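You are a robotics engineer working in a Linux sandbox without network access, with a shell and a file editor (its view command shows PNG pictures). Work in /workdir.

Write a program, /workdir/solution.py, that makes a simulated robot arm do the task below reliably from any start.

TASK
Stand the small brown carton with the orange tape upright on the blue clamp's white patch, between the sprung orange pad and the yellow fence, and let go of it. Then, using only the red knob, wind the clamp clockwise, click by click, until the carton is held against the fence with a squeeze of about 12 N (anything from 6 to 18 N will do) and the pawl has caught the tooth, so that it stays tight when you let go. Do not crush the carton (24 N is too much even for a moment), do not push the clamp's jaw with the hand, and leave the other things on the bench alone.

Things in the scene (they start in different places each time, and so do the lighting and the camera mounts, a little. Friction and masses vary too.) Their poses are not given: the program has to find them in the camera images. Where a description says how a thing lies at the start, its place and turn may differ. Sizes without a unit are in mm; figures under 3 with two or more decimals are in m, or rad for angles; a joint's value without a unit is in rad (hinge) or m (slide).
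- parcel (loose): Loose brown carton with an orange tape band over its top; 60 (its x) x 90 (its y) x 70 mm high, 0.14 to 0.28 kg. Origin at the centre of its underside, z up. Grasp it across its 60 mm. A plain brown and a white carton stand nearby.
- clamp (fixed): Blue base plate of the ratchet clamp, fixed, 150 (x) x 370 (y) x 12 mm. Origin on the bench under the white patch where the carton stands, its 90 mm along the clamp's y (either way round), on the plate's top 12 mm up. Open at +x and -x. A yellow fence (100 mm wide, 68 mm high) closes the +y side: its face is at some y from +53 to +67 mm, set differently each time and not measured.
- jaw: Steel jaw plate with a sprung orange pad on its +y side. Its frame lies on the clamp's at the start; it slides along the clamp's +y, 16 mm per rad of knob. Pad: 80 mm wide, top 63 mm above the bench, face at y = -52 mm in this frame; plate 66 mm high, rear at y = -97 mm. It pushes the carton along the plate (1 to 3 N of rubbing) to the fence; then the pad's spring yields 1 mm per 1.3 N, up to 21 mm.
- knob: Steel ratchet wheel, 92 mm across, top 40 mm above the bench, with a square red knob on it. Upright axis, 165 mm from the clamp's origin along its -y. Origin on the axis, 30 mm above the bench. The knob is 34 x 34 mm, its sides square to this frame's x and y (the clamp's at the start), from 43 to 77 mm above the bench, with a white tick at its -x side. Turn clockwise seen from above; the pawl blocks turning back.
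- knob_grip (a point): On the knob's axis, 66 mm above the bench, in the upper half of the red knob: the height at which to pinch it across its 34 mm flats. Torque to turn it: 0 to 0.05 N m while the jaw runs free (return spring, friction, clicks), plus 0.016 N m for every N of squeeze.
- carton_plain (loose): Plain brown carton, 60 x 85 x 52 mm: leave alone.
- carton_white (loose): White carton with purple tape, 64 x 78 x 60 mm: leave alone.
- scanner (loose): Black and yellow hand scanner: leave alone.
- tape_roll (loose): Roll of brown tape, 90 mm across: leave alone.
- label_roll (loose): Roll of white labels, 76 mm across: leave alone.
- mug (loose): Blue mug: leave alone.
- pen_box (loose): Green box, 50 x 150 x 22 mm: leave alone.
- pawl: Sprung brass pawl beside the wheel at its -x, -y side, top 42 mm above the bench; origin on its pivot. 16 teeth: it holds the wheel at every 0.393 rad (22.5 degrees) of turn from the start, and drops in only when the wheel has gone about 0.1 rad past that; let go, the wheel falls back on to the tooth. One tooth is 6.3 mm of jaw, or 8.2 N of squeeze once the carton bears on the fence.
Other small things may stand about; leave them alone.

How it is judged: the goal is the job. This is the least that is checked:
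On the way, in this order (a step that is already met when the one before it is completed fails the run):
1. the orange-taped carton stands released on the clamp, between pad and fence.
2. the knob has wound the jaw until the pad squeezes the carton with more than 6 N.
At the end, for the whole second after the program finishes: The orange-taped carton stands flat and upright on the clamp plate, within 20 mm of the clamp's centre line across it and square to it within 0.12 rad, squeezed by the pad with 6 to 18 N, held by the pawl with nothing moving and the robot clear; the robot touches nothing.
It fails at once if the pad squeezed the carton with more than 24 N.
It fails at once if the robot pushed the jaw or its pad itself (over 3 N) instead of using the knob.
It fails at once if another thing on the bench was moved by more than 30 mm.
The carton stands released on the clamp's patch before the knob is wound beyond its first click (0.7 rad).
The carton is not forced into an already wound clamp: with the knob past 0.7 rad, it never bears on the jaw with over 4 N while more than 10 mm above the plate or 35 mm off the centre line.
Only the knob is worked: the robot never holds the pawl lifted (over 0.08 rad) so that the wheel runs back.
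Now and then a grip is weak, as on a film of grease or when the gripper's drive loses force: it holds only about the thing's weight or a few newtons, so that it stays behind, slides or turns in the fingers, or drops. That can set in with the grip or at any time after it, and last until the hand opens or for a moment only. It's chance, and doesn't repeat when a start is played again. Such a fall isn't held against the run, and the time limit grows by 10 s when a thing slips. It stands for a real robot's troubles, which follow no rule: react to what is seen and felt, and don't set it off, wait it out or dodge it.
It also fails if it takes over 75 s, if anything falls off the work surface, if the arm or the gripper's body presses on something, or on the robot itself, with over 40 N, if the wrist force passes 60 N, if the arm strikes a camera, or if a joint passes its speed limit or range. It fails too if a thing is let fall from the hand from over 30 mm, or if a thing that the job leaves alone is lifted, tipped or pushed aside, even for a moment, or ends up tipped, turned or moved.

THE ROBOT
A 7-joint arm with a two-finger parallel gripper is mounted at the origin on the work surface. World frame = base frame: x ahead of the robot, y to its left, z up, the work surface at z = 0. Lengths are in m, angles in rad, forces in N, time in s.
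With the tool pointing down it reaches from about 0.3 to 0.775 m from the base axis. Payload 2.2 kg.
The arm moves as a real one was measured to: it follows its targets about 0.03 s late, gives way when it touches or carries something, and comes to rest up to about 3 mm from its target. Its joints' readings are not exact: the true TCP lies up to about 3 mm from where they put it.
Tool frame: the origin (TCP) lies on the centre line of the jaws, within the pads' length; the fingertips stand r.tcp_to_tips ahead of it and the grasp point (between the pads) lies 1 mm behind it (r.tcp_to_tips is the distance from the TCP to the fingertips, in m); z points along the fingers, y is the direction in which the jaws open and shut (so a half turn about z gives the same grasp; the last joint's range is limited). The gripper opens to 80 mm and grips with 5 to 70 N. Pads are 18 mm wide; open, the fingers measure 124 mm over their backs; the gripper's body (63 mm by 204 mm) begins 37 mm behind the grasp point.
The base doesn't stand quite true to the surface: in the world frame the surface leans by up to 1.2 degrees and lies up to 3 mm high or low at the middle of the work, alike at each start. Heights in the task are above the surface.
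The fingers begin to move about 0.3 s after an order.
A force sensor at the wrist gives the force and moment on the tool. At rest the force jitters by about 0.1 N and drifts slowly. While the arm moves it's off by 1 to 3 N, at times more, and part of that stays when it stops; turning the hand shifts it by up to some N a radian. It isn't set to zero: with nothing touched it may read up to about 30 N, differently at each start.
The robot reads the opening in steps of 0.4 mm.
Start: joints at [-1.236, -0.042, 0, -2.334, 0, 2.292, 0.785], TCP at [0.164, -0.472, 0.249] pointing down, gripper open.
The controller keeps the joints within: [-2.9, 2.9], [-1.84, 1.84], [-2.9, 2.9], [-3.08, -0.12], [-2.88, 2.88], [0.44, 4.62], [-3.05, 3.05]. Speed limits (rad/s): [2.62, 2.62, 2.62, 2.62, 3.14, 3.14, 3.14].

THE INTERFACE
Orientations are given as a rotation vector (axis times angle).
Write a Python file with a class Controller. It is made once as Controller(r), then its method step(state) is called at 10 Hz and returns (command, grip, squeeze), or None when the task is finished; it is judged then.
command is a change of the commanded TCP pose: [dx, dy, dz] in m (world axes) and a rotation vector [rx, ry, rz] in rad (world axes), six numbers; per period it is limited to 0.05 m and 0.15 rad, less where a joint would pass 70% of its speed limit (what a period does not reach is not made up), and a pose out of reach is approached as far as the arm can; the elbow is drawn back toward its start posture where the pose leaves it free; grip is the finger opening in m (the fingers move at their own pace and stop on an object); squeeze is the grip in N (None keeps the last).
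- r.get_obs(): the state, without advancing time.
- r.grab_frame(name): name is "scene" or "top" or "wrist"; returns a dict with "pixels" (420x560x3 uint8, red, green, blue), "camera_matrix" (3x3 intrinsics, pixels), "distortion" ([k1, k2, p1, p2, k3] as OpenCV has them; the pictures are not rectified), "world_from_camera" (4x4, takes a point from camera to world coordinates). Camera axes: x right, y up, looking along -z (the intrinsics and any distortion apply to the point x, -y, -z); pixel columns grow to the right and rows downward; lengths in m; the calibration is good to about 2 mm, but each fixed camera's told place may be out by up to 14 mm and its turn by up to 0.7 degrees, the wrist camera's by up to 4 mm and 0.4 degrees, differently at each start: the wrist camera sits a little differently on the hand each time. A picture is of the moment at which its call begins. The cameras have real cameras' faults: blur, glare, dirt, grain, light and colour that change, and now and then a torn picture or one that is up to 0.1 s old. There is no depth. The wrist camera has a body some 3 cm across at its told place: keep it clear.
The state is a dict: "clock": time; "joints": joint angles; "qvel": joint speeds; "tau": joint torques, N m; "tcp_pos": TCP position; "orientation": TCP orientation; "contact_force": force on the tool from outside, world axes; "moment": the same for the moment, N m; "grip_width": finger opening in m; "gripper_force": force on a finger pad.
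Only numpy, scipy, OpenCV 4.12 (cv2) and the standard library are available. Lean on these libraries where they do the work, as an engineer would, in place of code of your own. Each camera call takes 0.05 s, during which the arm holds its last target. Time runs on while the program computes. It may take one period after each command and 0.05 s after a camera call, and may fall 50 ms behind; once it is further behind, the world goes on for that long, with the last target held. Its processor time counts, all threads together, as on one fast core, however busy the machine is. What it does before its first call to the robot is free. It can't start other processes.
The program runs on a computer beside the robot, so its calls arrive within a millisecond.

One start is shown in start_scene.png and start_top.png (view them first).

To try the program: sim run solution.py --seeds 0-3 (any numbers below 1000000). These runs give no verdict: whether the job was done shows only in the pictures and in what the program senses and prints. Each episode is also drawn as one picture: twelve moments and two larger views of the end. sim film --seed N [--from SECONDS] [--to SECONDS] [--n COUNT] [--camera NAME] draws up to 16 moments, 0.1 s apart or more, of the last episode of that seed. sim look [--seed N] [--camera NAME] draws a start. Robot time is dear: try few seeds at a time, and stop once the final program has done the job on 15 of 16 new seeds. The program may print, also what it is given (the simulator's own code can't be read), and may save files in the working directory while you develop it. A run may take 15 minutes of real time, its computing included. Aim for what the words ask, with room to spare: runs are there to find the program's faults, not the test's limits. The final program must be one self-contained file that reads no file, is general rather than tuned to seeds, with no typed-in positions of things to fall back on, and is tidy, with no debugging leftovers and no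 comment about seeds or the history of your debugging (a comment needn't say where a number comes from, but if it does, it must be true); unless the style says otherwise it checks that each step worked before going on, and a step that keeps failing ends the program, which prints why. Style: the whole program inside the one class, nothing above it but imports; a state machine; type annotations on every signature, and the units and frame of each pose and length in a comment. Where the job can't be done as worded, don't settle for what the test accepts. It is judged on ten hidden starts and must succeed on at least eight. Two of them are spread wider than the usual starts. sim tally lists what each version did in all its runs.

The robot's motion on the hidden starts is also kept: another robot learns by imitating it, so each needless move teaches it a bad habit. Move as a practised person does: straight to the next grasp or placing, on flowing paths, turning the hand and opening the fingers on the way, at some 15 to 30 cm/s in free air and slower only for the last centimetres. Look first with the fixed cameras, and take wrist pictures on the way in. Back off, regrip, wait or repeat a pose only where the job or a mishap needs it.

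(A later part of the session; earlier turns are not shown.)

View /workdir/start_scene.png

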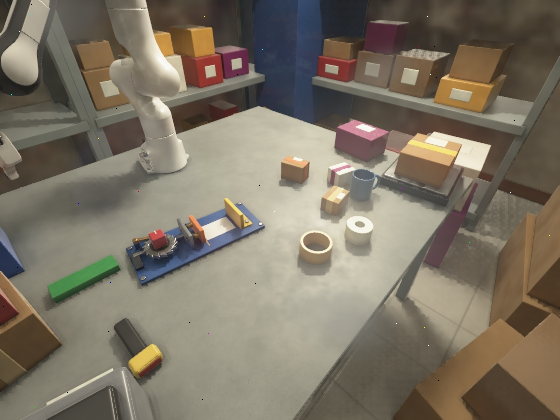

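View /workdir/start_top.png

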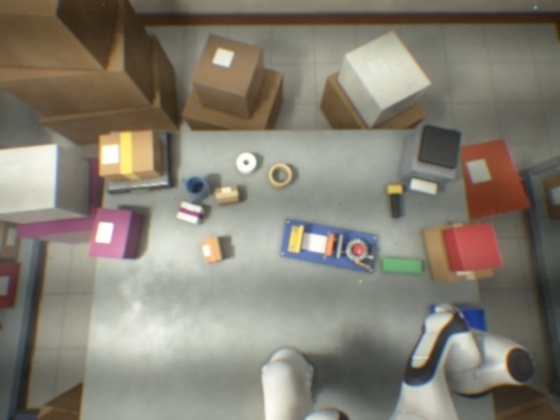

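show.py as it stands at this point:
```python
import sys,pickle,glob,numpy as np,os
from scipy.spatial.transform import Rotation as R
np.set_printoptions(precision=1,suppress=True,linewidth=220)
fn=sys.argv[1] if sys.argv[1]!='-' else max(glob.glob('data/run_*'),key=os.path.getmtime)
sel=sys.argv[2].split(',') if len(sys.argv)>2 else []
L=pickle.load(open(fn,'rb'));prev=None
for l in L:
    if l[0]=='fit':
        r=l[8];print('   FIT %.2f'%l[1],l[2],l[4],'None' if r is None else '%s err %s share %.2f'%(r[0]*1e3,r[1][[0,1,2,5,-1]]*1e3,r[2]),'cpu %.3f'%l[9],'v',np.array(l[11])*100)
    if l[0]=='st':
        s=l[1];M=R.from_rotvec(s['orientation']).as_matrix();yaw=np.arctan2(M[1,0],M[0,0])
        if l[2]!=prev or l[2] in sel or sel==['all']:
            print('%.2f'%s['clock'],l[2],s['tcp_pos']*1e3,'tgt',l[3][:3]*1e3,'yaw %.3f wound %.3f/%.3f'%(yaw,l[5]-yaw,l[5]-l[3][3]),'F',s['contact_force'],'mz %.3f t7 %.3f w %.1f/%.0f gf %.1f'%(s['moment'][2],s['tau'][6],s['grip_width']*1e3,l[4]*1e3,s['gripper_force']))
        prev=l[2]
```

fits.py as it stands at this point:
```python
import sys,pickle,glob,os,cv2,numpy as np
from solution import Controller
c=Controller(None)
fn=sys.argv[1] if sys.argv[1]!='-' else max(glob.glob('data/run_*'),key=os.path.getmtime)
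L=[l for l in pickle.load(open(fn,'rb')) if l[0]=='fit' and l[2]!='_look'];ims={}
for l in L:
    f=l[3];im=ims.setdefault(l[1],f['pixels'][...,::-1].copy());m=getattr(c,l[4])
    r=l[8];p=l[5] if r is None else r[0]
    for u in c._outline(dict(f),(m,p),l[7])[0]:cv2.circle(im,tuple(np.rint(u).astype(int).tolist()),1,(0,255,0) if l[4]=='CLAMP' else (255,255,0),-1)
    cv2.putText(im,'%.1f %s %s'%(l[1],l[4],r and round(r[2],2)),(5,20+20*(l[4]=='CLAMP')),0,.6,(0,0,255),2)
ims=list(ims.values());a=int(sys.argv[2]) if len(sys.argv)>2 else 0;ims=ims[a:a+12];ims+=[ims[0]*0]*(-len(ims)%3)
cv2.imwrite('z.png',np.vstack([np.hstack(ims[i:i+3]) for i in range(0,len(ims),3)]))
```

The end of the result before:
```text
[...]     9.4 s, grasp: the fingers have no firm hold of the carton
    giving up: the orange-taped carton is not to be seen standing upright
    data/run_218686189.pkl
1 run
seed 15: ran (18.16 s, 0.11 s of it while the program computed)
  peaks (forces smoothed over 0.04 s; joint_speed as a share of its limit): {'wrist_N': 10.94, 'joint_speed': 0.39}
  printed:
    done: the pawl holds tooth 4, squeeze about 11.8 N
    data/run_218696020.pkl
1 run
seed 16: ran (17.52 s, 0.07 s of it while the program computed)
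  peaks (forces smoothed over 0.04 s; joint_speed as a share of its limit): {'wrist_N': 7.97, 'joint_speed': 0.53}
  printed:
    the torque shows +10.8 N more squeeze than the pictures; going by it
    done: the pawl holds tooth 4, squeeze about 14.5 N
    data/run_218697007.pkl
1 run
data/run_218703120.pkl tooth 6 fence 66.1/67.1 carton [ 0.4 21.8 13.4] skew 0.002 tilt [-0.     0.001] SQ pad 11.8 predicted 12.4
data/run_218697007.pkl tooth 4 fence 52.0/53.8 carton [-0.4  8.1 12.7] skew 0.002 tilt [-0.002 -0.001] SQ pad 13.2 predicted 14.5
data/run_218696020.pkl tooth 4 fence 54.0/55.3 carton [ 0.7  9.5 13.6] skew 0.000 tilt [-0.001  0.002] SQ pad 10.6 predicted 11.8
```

```bash
cd /workdir; python3 show.py data/run_218686189.pkl _search,_grasp| cut -c1-170; python3 fits.py data/run_218686189.pkl 6; sim film --seed 14 --from 6.3 --to 10 --n 12 --camera scene;  python3 show.py data/run_218696020.pkl _wind | tail -40 | cut -c1-170
```

View /workdir/z.png

```text
   FIT 0.00 _look CLAMP [ 435.9 -103.8    0.2    0.     0.   188.6   59.1] err [0.7 1.1 1.  6.2 1.5] share 0.84 cpu 0.147 v [0. 0. 0. 0.]
0.00 _approach [ 164.  -471.5  248.5] tgt [ 167.1 -468.1  248.7] yaw -1.236 wound 1.236/1.225 F [ 3.   2.3 -1.3] mz -0.007 t7 0.098 w 80.6/80 gf 0.0
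   FIT 1.49 _approach CLAMP [ 436.5 -112.9   -4.9   -9.1   -5.   186.6   60.6] err [0.2 0.4 0.6 1.6 0.7] share 0.87 cpu 0.061 v [17.6 23.5  0.4 68.4]
   FIT 1.84 _approach CLAMP [ 436.4 -113.8   -4.8  -11.9   -0.8  193.2   60.6] err [0.2 0.3 0.7 1.8 0.5] share 0.77 cpu 0.080 v [14.3 24.8 -1.  69.3]
   FIT 2.09 _approach CLAMP [ 436.3 -114.    -4.7  -13.4    0.9  187.7   59.7] err [0.2 0.2 0.6 1.7 0.5] share 0.81 cpu 0.085 v [11.8 26.7 -1.2 69.1]
   FIT 3.54 _approach CARTON [ 570.4  337.5   -7.3    1.7    7.5 2486.8] err [0.5 0.7 1.1 6.2 6.2] share 0.90 cpu 0.039 v [ 7.4 27.4 -7.4 65.3]
   FIT 3.89 _approach CARTON [ 570.5  335.7   -7.4    1.8    6.8 2473.4] err [0.5 0.6 0.8 6.3 6.3] share 0.72 cpu 0.048 v [  5.   15.4 -24.4  37.3]
   FIT 4.04 _approach CARTON [ 570.3  335.6   -8.4    8.1    3.8 2458.7] err [0.5 0.4 0.5 5.3 5.3] share 0.80 cpu 0.040 v [  1.9   4.6 -24.6  13.8]
4.99 _grasp [569.7 333.6  52.3] tgt [570.3 335.6  50.7] yaw 0.886 wound -0.886/-0.888 F [ 3.   2.5 -1.2] mz -0.067 t7 -0.135 w 80.2/0 gf 0.0
5.09 _grasp [569.6 333.8  50.5] tgt [570.3 335.6  50.7] yaw 0.886 wound -0.886/-0.888 F [ 3.1  2.7 -1.7] mz -0.093 t7 -0.140 w 80.2/0 gf 0.0
5.19 _grasp [570.  334.2  50.4] tgt [570.3 335.6  50.7] yaw 0.886 wound -0.886/-0.888 F [ 3.3  2.4 -1.2] mz -0.083 t7 -0.130 w 73.9/0 gf 0.0
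5.29 _grasp [570.4 334.2  50.3] tgt [570.3 335.6  50.7] yaw 0.886 wound -0.886/-0.888 F [ 3.6  2.6 -1.4] mz -0.091 t7 -0.118 w 64.4/0 gf 0.0
5.39 _carry [570.3 334.4  50.3] tgt [570.3 335.6  55.4] yaw 0.886 wound -0.886/-0.888 F [ 3.2  2.5 -1.1] mz -0.067 t7 -0.130 w 59.6/0 gf 30.0
6.59 _search [521.  161.7 167.9] tgt [516.2 156.2 171.7] yaw 1.225 wound -1.225/-1.238 F [ 3.2  2.2 -0.9] mz -0.079 t7 -0.032 w 73.5/80 gf 0.0
6.69 _search [516.  144.5 170.2] tgt [516.2 156.3 181.2] yaw 1.233 wound -1.233/-1.238 F [ 2.4 -2.4 -1.6] mz -0.097 t7 -0.034 w 74.7/80 gf 0.0
6.79 _search [517.1 153.4 176.4] tgt [517.1 158.8 197.7] yaw 1.240 wound -1.240/-1.238 F [ 3.7  3.6 -3.4] mz -0.046 t7 0.186 w 75.1/80 gf 0.0
6.89 _search [517.5 160.8 189.3] tgt [519.7 166.4 214. ] yaw 1.240 wound -1.240/-1.238 F [ 2.9  4.1 -3.8] mz -0.058 t7 0.067 w 75.1/80 gf 0.0
6.99 _search [520.1 161.6 209.8] tgt [523.1 176.3 224.5] yaw 1.237 wound -1.237/-1.238 F [ 2.1  1.7 -0.8] mz -0.054 t7 0.017 w 75.1/80 gf 0.0
7.09 _search [522.5 169.7 225.7] tgt [526.4 185.8 230.9] yaw 1.239 wound -1.239/-1.238 F [2.9 1.5 0.1] mz -0.065 t7 0.196 w 79.0/80 gf 0.0
7.19 _search [524.4 182.7 231.5] tgt [529.3 194.  235.2] yaw 1.240 wound -1.240/-1.238 F [ 3.4  2.7 -1.1] mz -0.051 t7 0.115 w 79.8/80 gf 0.0
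   FIT 7.29 _search CARTON [ 446.   178.     2.7   -9.    -1.7 2765.7] err [ 1.   0.7  2.4 15.  15. ] share 0.40 cpu 0.032 v [2.8 8.2 4.3 0. ]
   FIT 7.29 _search CARTON [687.7  -5.4  -4.3   0.5  -0.1 397.8] err [ 5.1  7.   5.9 87.3 87.3] share 0.04 cpu 0.016 v [2.8 8.2 4.3 0. ]
   FIT 7.29 _search CARTON [ 458.3   10.5   -3.3   -5.1    1.6 1396.3] err [ 3.2  4.4  4.6 43.8 43.8] share 0.10 cpu 0.028 v [2.8 8.2 4.3 0. ]
7.29 _approach [527.6 191.9 233.8] tgt [525.  193.2 234.2] yaw 1.239 wound -1.239/-1.236 F [ 3.4  3.  -1.4] mz -0.063 t7 0.116 w 79.8/80 gf 0.0
   FIT 7.64 _approach CARTON [ 446.1  177.6    3.7  -17.3   -2.3 2771. ] err [ 0.9  0.7  2.6 14.9 14.9] share 0.42 cpu 0.044 v [-18.9  -3.6  -6.5  -9.8]
   FIT 7.89 _approach CARTON [ 445.1  176.8   14.3  -21.4    6.6 2755.7] err [0.8 0.5 1.5 9.8 9.8] share 0.38 cpu 0.028 v [-15.7  -3.1 -23.2  -6.9]
   FIT 8.14 _approach CARTON [ 443.3  175.6    8.7  -27.2   -1.1 2743.2] err [0.6 0.5 0.9 8.7 8.7] share 0.39 cpu 0.032 v [ -2.6  -0.5 -22.8  -1.1]
   FIT 8.29 _approach CARTON [ 443.1  176.4    5.1  -22.     2.7 2741.2] err [0.6 0.5 0.7 7.5 7.5] share 0.38 cpu 0.036 v [ -0.3  -0.1 -18.2  -0.1]
9.14 _grasp [445.5 176.2  63.1] tgt [446.1 177.6  61.7] yaw 1.199 wound -1.199/-1.200 F [ 3.4  2.4 -1.7] mz -0.062 t7 0.103 w 80.2/0 gf 0.0
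9.24 _grasp [445.5 176.6  62.1] tgt [446.1 177.6  61.7] yaw 1.200 wound -1.200/-1.200 F [2.2 2.9 0.3] mz -0.049 t7 0.153 w 73.9/0 gf 0.8
9.34 _grasp [445.8 176.7  62.3] tgt [446.1 177.6  61.7] yaw 1.200 wound -1.200/-1.200 F [ 3.4  3.1 -0.9] mz -0.050 t7 0.105 w 64.4/0 gf 0.1
9.44 _search [446.3 176.1  62.3] tgt [446.1 177.6  61.7] yaw 1.199 wound -1.199/-1.200 F [ 4.   2.3 -1.3] mz -0.055 t7 -0.017 w 54.5/80 gf 0.3
9.54 _search [446.6 176.   62.5] tgt [446.1 177.6  61.7] yaw 1.199 wound -1.199/-1.200 F [ 3.8  2.4 -0.5] mz -0.055 t7 -0.030 w 44.2/80 gf 0.4
9.64 _search [446.6 176.1  62.5] tgt [446.1 177.6  61.7] yaw 1.200 wound -1.200/-1.200 F [ 3.9  2.1 -0.4] mz -0.055 t7 -0.020 w 34.4/80 gf 0.5
9.74 _search [446.6 176.2  62.5] tgt [446.1 177.6  61.7] yaw 1.199 wound -1.199/-1.200 F [ 3.7  2.4 -0.3] mz -0.073 t7 -0.107 w 24.5/80 gf 0.5
9.84 _search [446.4 176.6  62.5] tgt [446.1 177.6  61.7] yaw 1.199 wound -1.199/-1.200 F [ 3.1  3.1 -1.3] mz -0.054 t7 -0.148 w 30.4/80 gf 0.0
9.94 _search [446.4 176.6  62.5] tgt [446.1 177.6  61.7] yaw 1.199 wound -1.199/-1.200 F [ 3.1  2.6 -1.3] mz -0.060 t7 -0.141 w 39.9/80 gf 0.0
10.04 _search [446.5 176.4  62.4] tgt [446.1 177.6  61.7] yaw 1.199 wound -1.199/-1.200 F [ 2.8  2.6 -1.3] mz -0.046 t7 -0.118 w 50.2/80 gf 0.0
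10.14 _search [446.4 176.4  62.4] tgt [446.1 177.6  61.7] yaw 1.199 wound -1.199/-1.200 F [ 3.1  2.8 -1.1] mz -0.060 t7 -0.134 w 60.0/80 gf 0.0
10.24 _search [446.4 176.5  62.4] tgt [446.1 177.6  66.2] yaw 1.199 wound -1.199/-1.200 F [ 3.1  2.7 -1.2] mz -0.051 t7 -0.133 w 69.9/80 gf 0.0
10.34 _search [446.7 176.7  63.2] tgt [446.1 177.6  78.8] yaw 1.199 wound -1.199/-1.200 F [ 3.4  2.4 -2.1] mz -0.062 t7 -0.137 w 78.2/80 gf 0.0
10.44 _search [448.  176.9  70.8] tgt [446.1 177.6 100. ] yaw 1.199 wound -1.199/-1.200 F [ 3.2  2.8 -3.5] mz -0.058 t7 -0.150 w 79.8/80 gf 0.0
10.54 _search [449.3 176.8  90.5] tgt [446.1 177.6 128.4] yaw 1.198 wound -1.198/-1.200 F [ 3.5  2.9 -2. ] mz -0.045 t7 -0.147 w 79.8/80 gf 0.0
10.64 _search [449.6 176.6 119.4] tgt [446.1 177.6 157.6] yaw 1.198 wound -1.198/-1.200 F [ 3.2  3.2 -1.8] mz -0.058 t7 -0.141 w 80.2/80 gf 0.0
10.74 _search [448.7 176.5 151. ] tgt [446.7 179.1 185.8] yaw 1.198 wound -1.198/-1.200 F [ 4.6  3.1 -1.6] mz -0.063 t7 -0.130 w 80.2/80 gf 0.0
10.84 _search [447.7 176.8 179.8] tgt [449.1 185.5 207.5] yaw 1.198 wound -1.198/-1.200 F [ 3.7  3.1 -1.3] mz -0.059 t7 -0.127 w 80.2/80 gf 0.0
10.94 _search [448.9 180.6 204.3] tgt [452.9 195.2 221.9] yaw 1.201 wound -1.201/-1.200 F [ 3.1  2.5 -0.1] mz -0.060 t7 0.197 w 80.2/80 gf 0.0
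11.04 _search [452.  189.9 221. ] tgt [457.  205.7 230.2] yaw 1.201 wound -1.201/-1.200 F [3.7 2.4 0.5] mz -0.059 t7 0.163 w 80.2/80 gf 0.0
11.14 _search [455.4 201.3 230.2] tgt [460.6 214.9 235.2] yaw 1.202 wound -1.202/-1.200 F [ 3.1  2.9 -0. ] mz -0.049 t7 0.127 w 80.2/80 gf 0.0
   FIT 11.24 _search CARTON [ 434.4  186.    -3.7   -2.2   -0.3 2762.2] err [ 1.1  1.   1.8 11.9 11.9] share 0.36 cpu 0.028 v [3.6 9.2 5.  0. ]
   FIT 11.24 _search CARTON [ 636.2   20.7   -1.7    2.1    0.6 2850.8] err [ 3.9  4.5  5.  93.2 93.2] share 0.04 cpu 0.016 v [3.6 9.2 5.  0. ]
   FIT 11.24 _search CARTON [ 446.3   12.2   -3.6   -4.9    3.2 1340.4] err [ 2.4  4.7  4.4 52.9 52.9] share 0.16 cpu 0.020 v [3.6 9.2 5.  0. ]
11.24 _search [459.1 211.3 234.9] tgt [460.6 214.9 235.2] yaw 1.201 wound -1.201/-1.200 F [ 3.3  2.5 -1.5] mz -0.032 t7 0.130 w 80.2/80 gf 0.0
   FIT 11.39 _search CARTON [ 432.6  183.9   16.5   -1.3    2.6 2750. ] err [ 0.9  1.   2.2 11.9 11.9] share 0.33 cpu 0.032 v [0. 0. 0. 0.]
   FIT 11.39 _search CARTON [646.7  26.6  -5.   -0.7   0.9 608.9] err [ 4.9  6.5  6.  41.1 41.1] share 0.02 cpu 0.020 v [0. 0. 0. 0.]
   FIT 11.39 _search CARTON [ 441.    -7.7    8.2    0.5    1.  1289.1] err [ 4.   7.4  5.9 93.7 93.7] share 0.07 cpu 0.016 v [0. 0. 0. 0.]
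11.39 _search [461.1 215.1 235.7] tgt [460.6 214.9 235.2] yaw 1.200 wound -1.200/-1.200 F [ 2.7  2.6 -1. ] mz -0.065 t7 -0.002 w 80.2/80 gf 0.0
   FIT 11.54 _search CARTON [ 434.9  186.7   -3.    -2.    -1.2 2758.4] err [ 1.1  1.1  1.8 12.  12. ] share 0.33 cpu 0.040 v [0. 0. 0. 0.]
   FIT 11.54 _search CARTON [653.5  30.1  -4.3  -0.9   1.8 494.2] err [ 4.4  7.1  6.  93.9 93.9] share 0.02 cpu 0.029 v [0. 0. 0. 0.]
   FIT 11.54 _search CARTON [ 447.7   12.2   -3.5   -6.     2.5 1279. ] err [ 2.4  4.8  4.5 41.6 41.6] share 0.15 cpu 0.024 v [0. 0. 0. 0.]
11.54 _search [460.9 213.7 234.9] tgt [460.6 214.9 235.2] yaw 1.198 wound -1.198/-1.200 F [ 3.2  2.4 -1.3] mz -0.058 t7 -0.123 w 80.2/80 gf 0.0
11.69 _stop [460.9 213.8 234.9] tgt [460.6 214.9 235.2] yaw 1.198 wound -1.198/-1.200 F [ 3.5  2.4 -1.3] mz -0.064 t7 -0.134 w 80.2/80 gf 0.0
picture: /workdir/pics/part_0_14.png
9.31 _reach_knob [623.9   1.7  65.1] tgt [624.7   2.7  68.6] yaw 1.344 wound 0.002/-0.000 F [-2.  -2.4  2.3] mz 0.098 t7 -0.121 w 66.0/80 gf 0.0
   FIT 9.71 _reach_knob CARTON [ 620.4    2.9    8.9   -8.5   17.8 2921.4] err [0.5 0.3 0.4 4.4 4.4] share 0.69 cpu 0.039 v [-2.4 -9.5 17.8 -0. ]
   FIT 10.26 _reach_knob KNOB [ 584.5 -156.6   -1.7   -3.2    1.2 -223.1] err [ 0.8  0.9  1.1 18.1 18.1] share 0.75 cpu 0.012 v [ -5.6 -22.5  -3.4  -0. ]
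   FIT 10.51 _reach_knob KNOB [ 584.5 -157.    -1.8   -3.4   -0.7 -223.6] err [ 0.8  0.7  0.9 16.8 16.8] share 0.71 cpu 0.016 v [ -1.9  -6.9 -11.7  -0. ]
11.26 _wind [ 583.6 -158.    65.8] tgt [ 584.5 -157.    64.3] yaw 1.345 wound 0.000/0.000 F [-2.  -1.8  2.6] mz 0.090 t7 0.034 w 56.1/0 gf 0.0
11.36 _wind [ 583.8 -158.    63.8] tgt [ 584.5 -157.    64.3] yaw 1.345 wound 0.000/0.000 F [-2.  -2.5  1.8] mz 0.078 t7 0.031 w 49.8/0 gf 0.0
11.46 _wind [ 584.4 -158.1   64.2] tgt [ 584.5 -157.    64.3] yaw 1.345 wound 0.000/0.000 F [-2.  -2.7  2.6] mz 0.067 t7 0.033 w 40.3/0 gf 0.0
11.56 _wind [ 586.4 -158.9   64.3] tgt [ 585.5 -157.4   63.3] yaw 1.345 wound 0.001/0.030 F [ 3.3 -4.4 -3.9] mz 0.105 t7 0.027 w 33.6/0 gf 60.0
11.66 _wind [ 586.4 -158.9   64.3] tgt [ 585.5 -157.4   63.3] yaw 1.322 wound 0.023/0.090 F [-1.4 -3.3  4. ] mz 0.106 t7 0.080 w 33.6/0 gf 60.0
11.76 _wind [ 586.3 -158.9   64.3] tgt [ 585.5 -157.4   63.8] yaw 1.267 wound 0.078/0.180 F [-2.2 -1.4  5.9] mz 0.144 t7 0.035 w 33.6/0 gf 60.0
11.86 _wind [ 586.1 -158.9   64.3] tgt [ 585.5 -157.4   63.8] yaw 1.183 wound 0.163/0.280 F [-3.2 -1.2  4.1] mz 0.161 t7 0.028 w 33.6/0 gf 60.0
11.96 _wind [ 585.9 -158.8   64.3] tgt [ 585.5 -157.4   63.8] yaw 1.084 wound 0.261/0.380 F [-3.5 -1.6  2. ] mz 0.146 t7 -0.004 w 33.6/0 gf 60.0
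12.06 _wind [ 585.7 -158.7   64.3] tgt [ 585.5 -157.4   63.8] yaw 0.984 wound 0.361/0.480 F [-3.6 -1.1  2.3] mz 0.144 t7 0.009 w 33.6/0 gf 60.0
12.16 _wind [ 585.4 -158.6   64.3] tgt [ 585.3 -157.4   63.8] yaw 0.884 wound 0.461/0.580 F [-4.  -1.1  2. ] mz 0.163 t7 0.053 w 33.6/0 gf 60.1
12.26 _wind [ 585.2 -158.5   64.3] tgt [ 585.1 -157.4   63.8] yaw 0.785 wound 0.561/0.680 F [-4.2 -0.3  2.3] mz 0.167 t7 0.058 w 33.6/0 gf 60.1
12.36 _wind [ 585.  -158.3   64.2] tgt [ 584.8 -157.3   63.8] yaw 0.685 wound 0.661/0.780 F [-4.6 -0.1  2.5] mz 0.166 t7 0.054 w 33.6/0 gf 60.1
12.46 _wind [ 584.8 -158.1   64.2] tgt [ 584.5 -157.    63.8] yaw 0.585 wound 0.761/0.880 F [-4.4  0.4  2.2] mz 0.142 t7 0.033 w 33.6/0 gf 60.1
12.56 _wind [ 584.6 -157.9   64.2] tgt [ 584.5 -156.8   63.8] yaw 0.485 wound 0.861/0.980 F [-3.6  0.3  2.9] mz 0.138 t7 0.034 w 33.6/0 gf 60.1
12.66 _wind [ 584.5 -157.7   64.2] tgt [ 584.5 -156.5   63.8] yaw 0.385 wound 0.960/1.080 F [-3.7  0.7  2.1] mz 0.127 t7 0.046 w 33.6/0 gf 60.1
12.76 _wind [ 584.4 -157.5   64.2] tgt [ 584.4 -156.2   63.8] yaw 0.285 wound 1.060/1.180 F [-3.8  0.8  1.9] mz 0.126 t7 0.048 w 33.6/0 gf 60.1
12.86 _wind [ 584.3 -157.2   64.1] tgt [ 584.3 -155.9   63.8] yaw 0.185 wound 1.160/1.279 F [-3.7  0.6  1.9] mz 0.132 t7 0.062 w 33.6/0 gf 60.1
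12.96 _wind [ 584.2 -157.    64.1] tgt [ 584.3 -155.8   63.8] yaw 0.086 wound 1.259/1.366 F [-3.4  0.1  1.6] mz 0.133 t7 0.082 w 33.6/0 gf 60.1
13.06 _wind [ 584.2 -156.7   64.1] tgt [ 584.3 -155.6   63.8] yaw -0.002 wound 1.347/1.441 F [-3.6  0.2  2.6] mz 0.197 t7 0.174 w 33.6/0 gf 60.1
13.16 _wind [ 584.2 -156.5   64.1] tgt [ 584.3 -155.4   63.8] yaw -0.079 wound 1.424/1.506 F [-3.3  0.5  2.4] mz 0.214 t7 0.194 w 33.6/0 gf 60.1
13.26 _wind [ 584.2 -156.3   64.1] tgt [ 584.3 -155.3   63.8] yaw -0.145 wound 1.491/1.563 F [-3.2 -0.   2.1] mz 0.213 t7 0.237 w 33.6/0 gf 60.1
13.36 _wind [ 584.2 -156.2   64.1] tgt [ 584.3 -155.2   63.8] yaw -0.204 wound 1.549/1.612 F [-3.2  0.1  2.1] mz 0.219 t7 0.270 w 33.6/0 gf 60.1
13.46 _wind [ 584.2 -156.    64.1] tgt [ 584.3 -155.    63.8] yaw -0.254 wound 1.599/1.655 F [-3.   0.1  2. ] mz 0.255 t7 0.279 w 33.6/0 gf 60.1
13.56 _wind [ 584.3 -155.9   64.1] tgt [ 584.3 -154.9   63.8] yaw -0.298 wound 1.644/1.693 F [-3.  -0.   1.3] mz 0.233 t7 0.312 w 33.6/0 gf 60.1
13.66 _wind [ 584.3 -155.8   64.1] tgt [ 584.3 -154.8   63.8] yaw -0.337 wound 1.682/1.725 F [-2.5  0.3  1.5] mz 0.271 t7 0.346 w 33.6/0 gf 60.1
13.76 _wind [ 584.1 -155.6   64. ] tgt [ 584.3 -154.7   63.8] yaw -0.371 wound 1.716/1.751 F [-2.5 -0.3  2.9] mz 0.233 t7 0.347 w 34.4/0 gf 5.2
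13.86 _wind [ 584.  -155.5   64. ] tgt [ 584.3 -154.7   63.8] yaw -0.398 wound 1.743/1.751 F [-1.6 -1.1  2.8] mz 0.258 t7 0.368 w 34.8/0 gf 5.3
13.96 _wind [ 584.1 -155.5   64. ] tgt [ 584.3 -154.7   63.9] yaw -0.403 wound 1.748/1.711 F [-3.1 -0.9  4.4] mz 0.211 t7 0.405 w 35.2/0 gf 5.3
14.06 _wind [ 584.1 -155.5   64. ] tgt [ 584.3 -154.7   64. ] yaw -0.373 wound 1.718/1.655 F [-2.7 -1.5  4.4] mz 0.186 t7 0.161 w 34.8/0 gf 5.2
14.16 _wind [ 584.1 -155.7   64. ] tgt [ 584.3 -154.7   64. ] yaw -0.320 wound 1.665/1.610 F [-2.1 -1.5  3.4] mz 0.159 t7 0.163 w 34.8/56 gf 5.2
14.26 _wind [ 584.1 -155.8   64.1] tgt [ 584.3 -154.7   64. ] yaw -0.273 wound 1.619/1.591 F [-2.5 -1.4  3.7] mz 0.152 t7 0.104 w 34.8/56 gf 5.1
14.36 _withdraw [ 584.2 -155.8   64.1] tgt [ 584.3 -154.7   64. ] yaw -0.253 wound 1.598/1.591 F [-1.7 -1.2  3.5] mz -0.096 t7 -0.240 w 34.8/56 gf 4.8
   FIT 15.26 _withdraw KNOB [  586.8  -153.4    -2.6    -2.     -0.6 -1785.5] err [ 0.7  0.5  1.  10.2 10.2] share 0.86 cpu 0.020 v [0.  0.  8.6 0. ]
   FIT 15.26 _withdraw KNOB [  584.8  -150.7    -5.     -5.6    -0.2 -1424.9] err [ 1.2  1.   2.2 26.5 26.5] share 0.14 cpu 0.020 v [0.  0.  8.6 0. ]
   FIT 15.26 _withdraw KNOB [  587.4  -146.6    -4.7    -5.3     0.2 -1005.1] err [ 1.1  0.7  1.8 27.4 27.4] share 0.30 cpu 0.020 v [0.  0.  8.6 0. ]
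15.26 _inspect [ 585.2 -155.8  127.6] tgt [ 583.4 -150.4  131.2] yaw -0.246 wound 1.591/1.590 F [-1.8 -1.   1.7] mz -0.005 t7 0.131 w 56.1/56 gf 0.0
```

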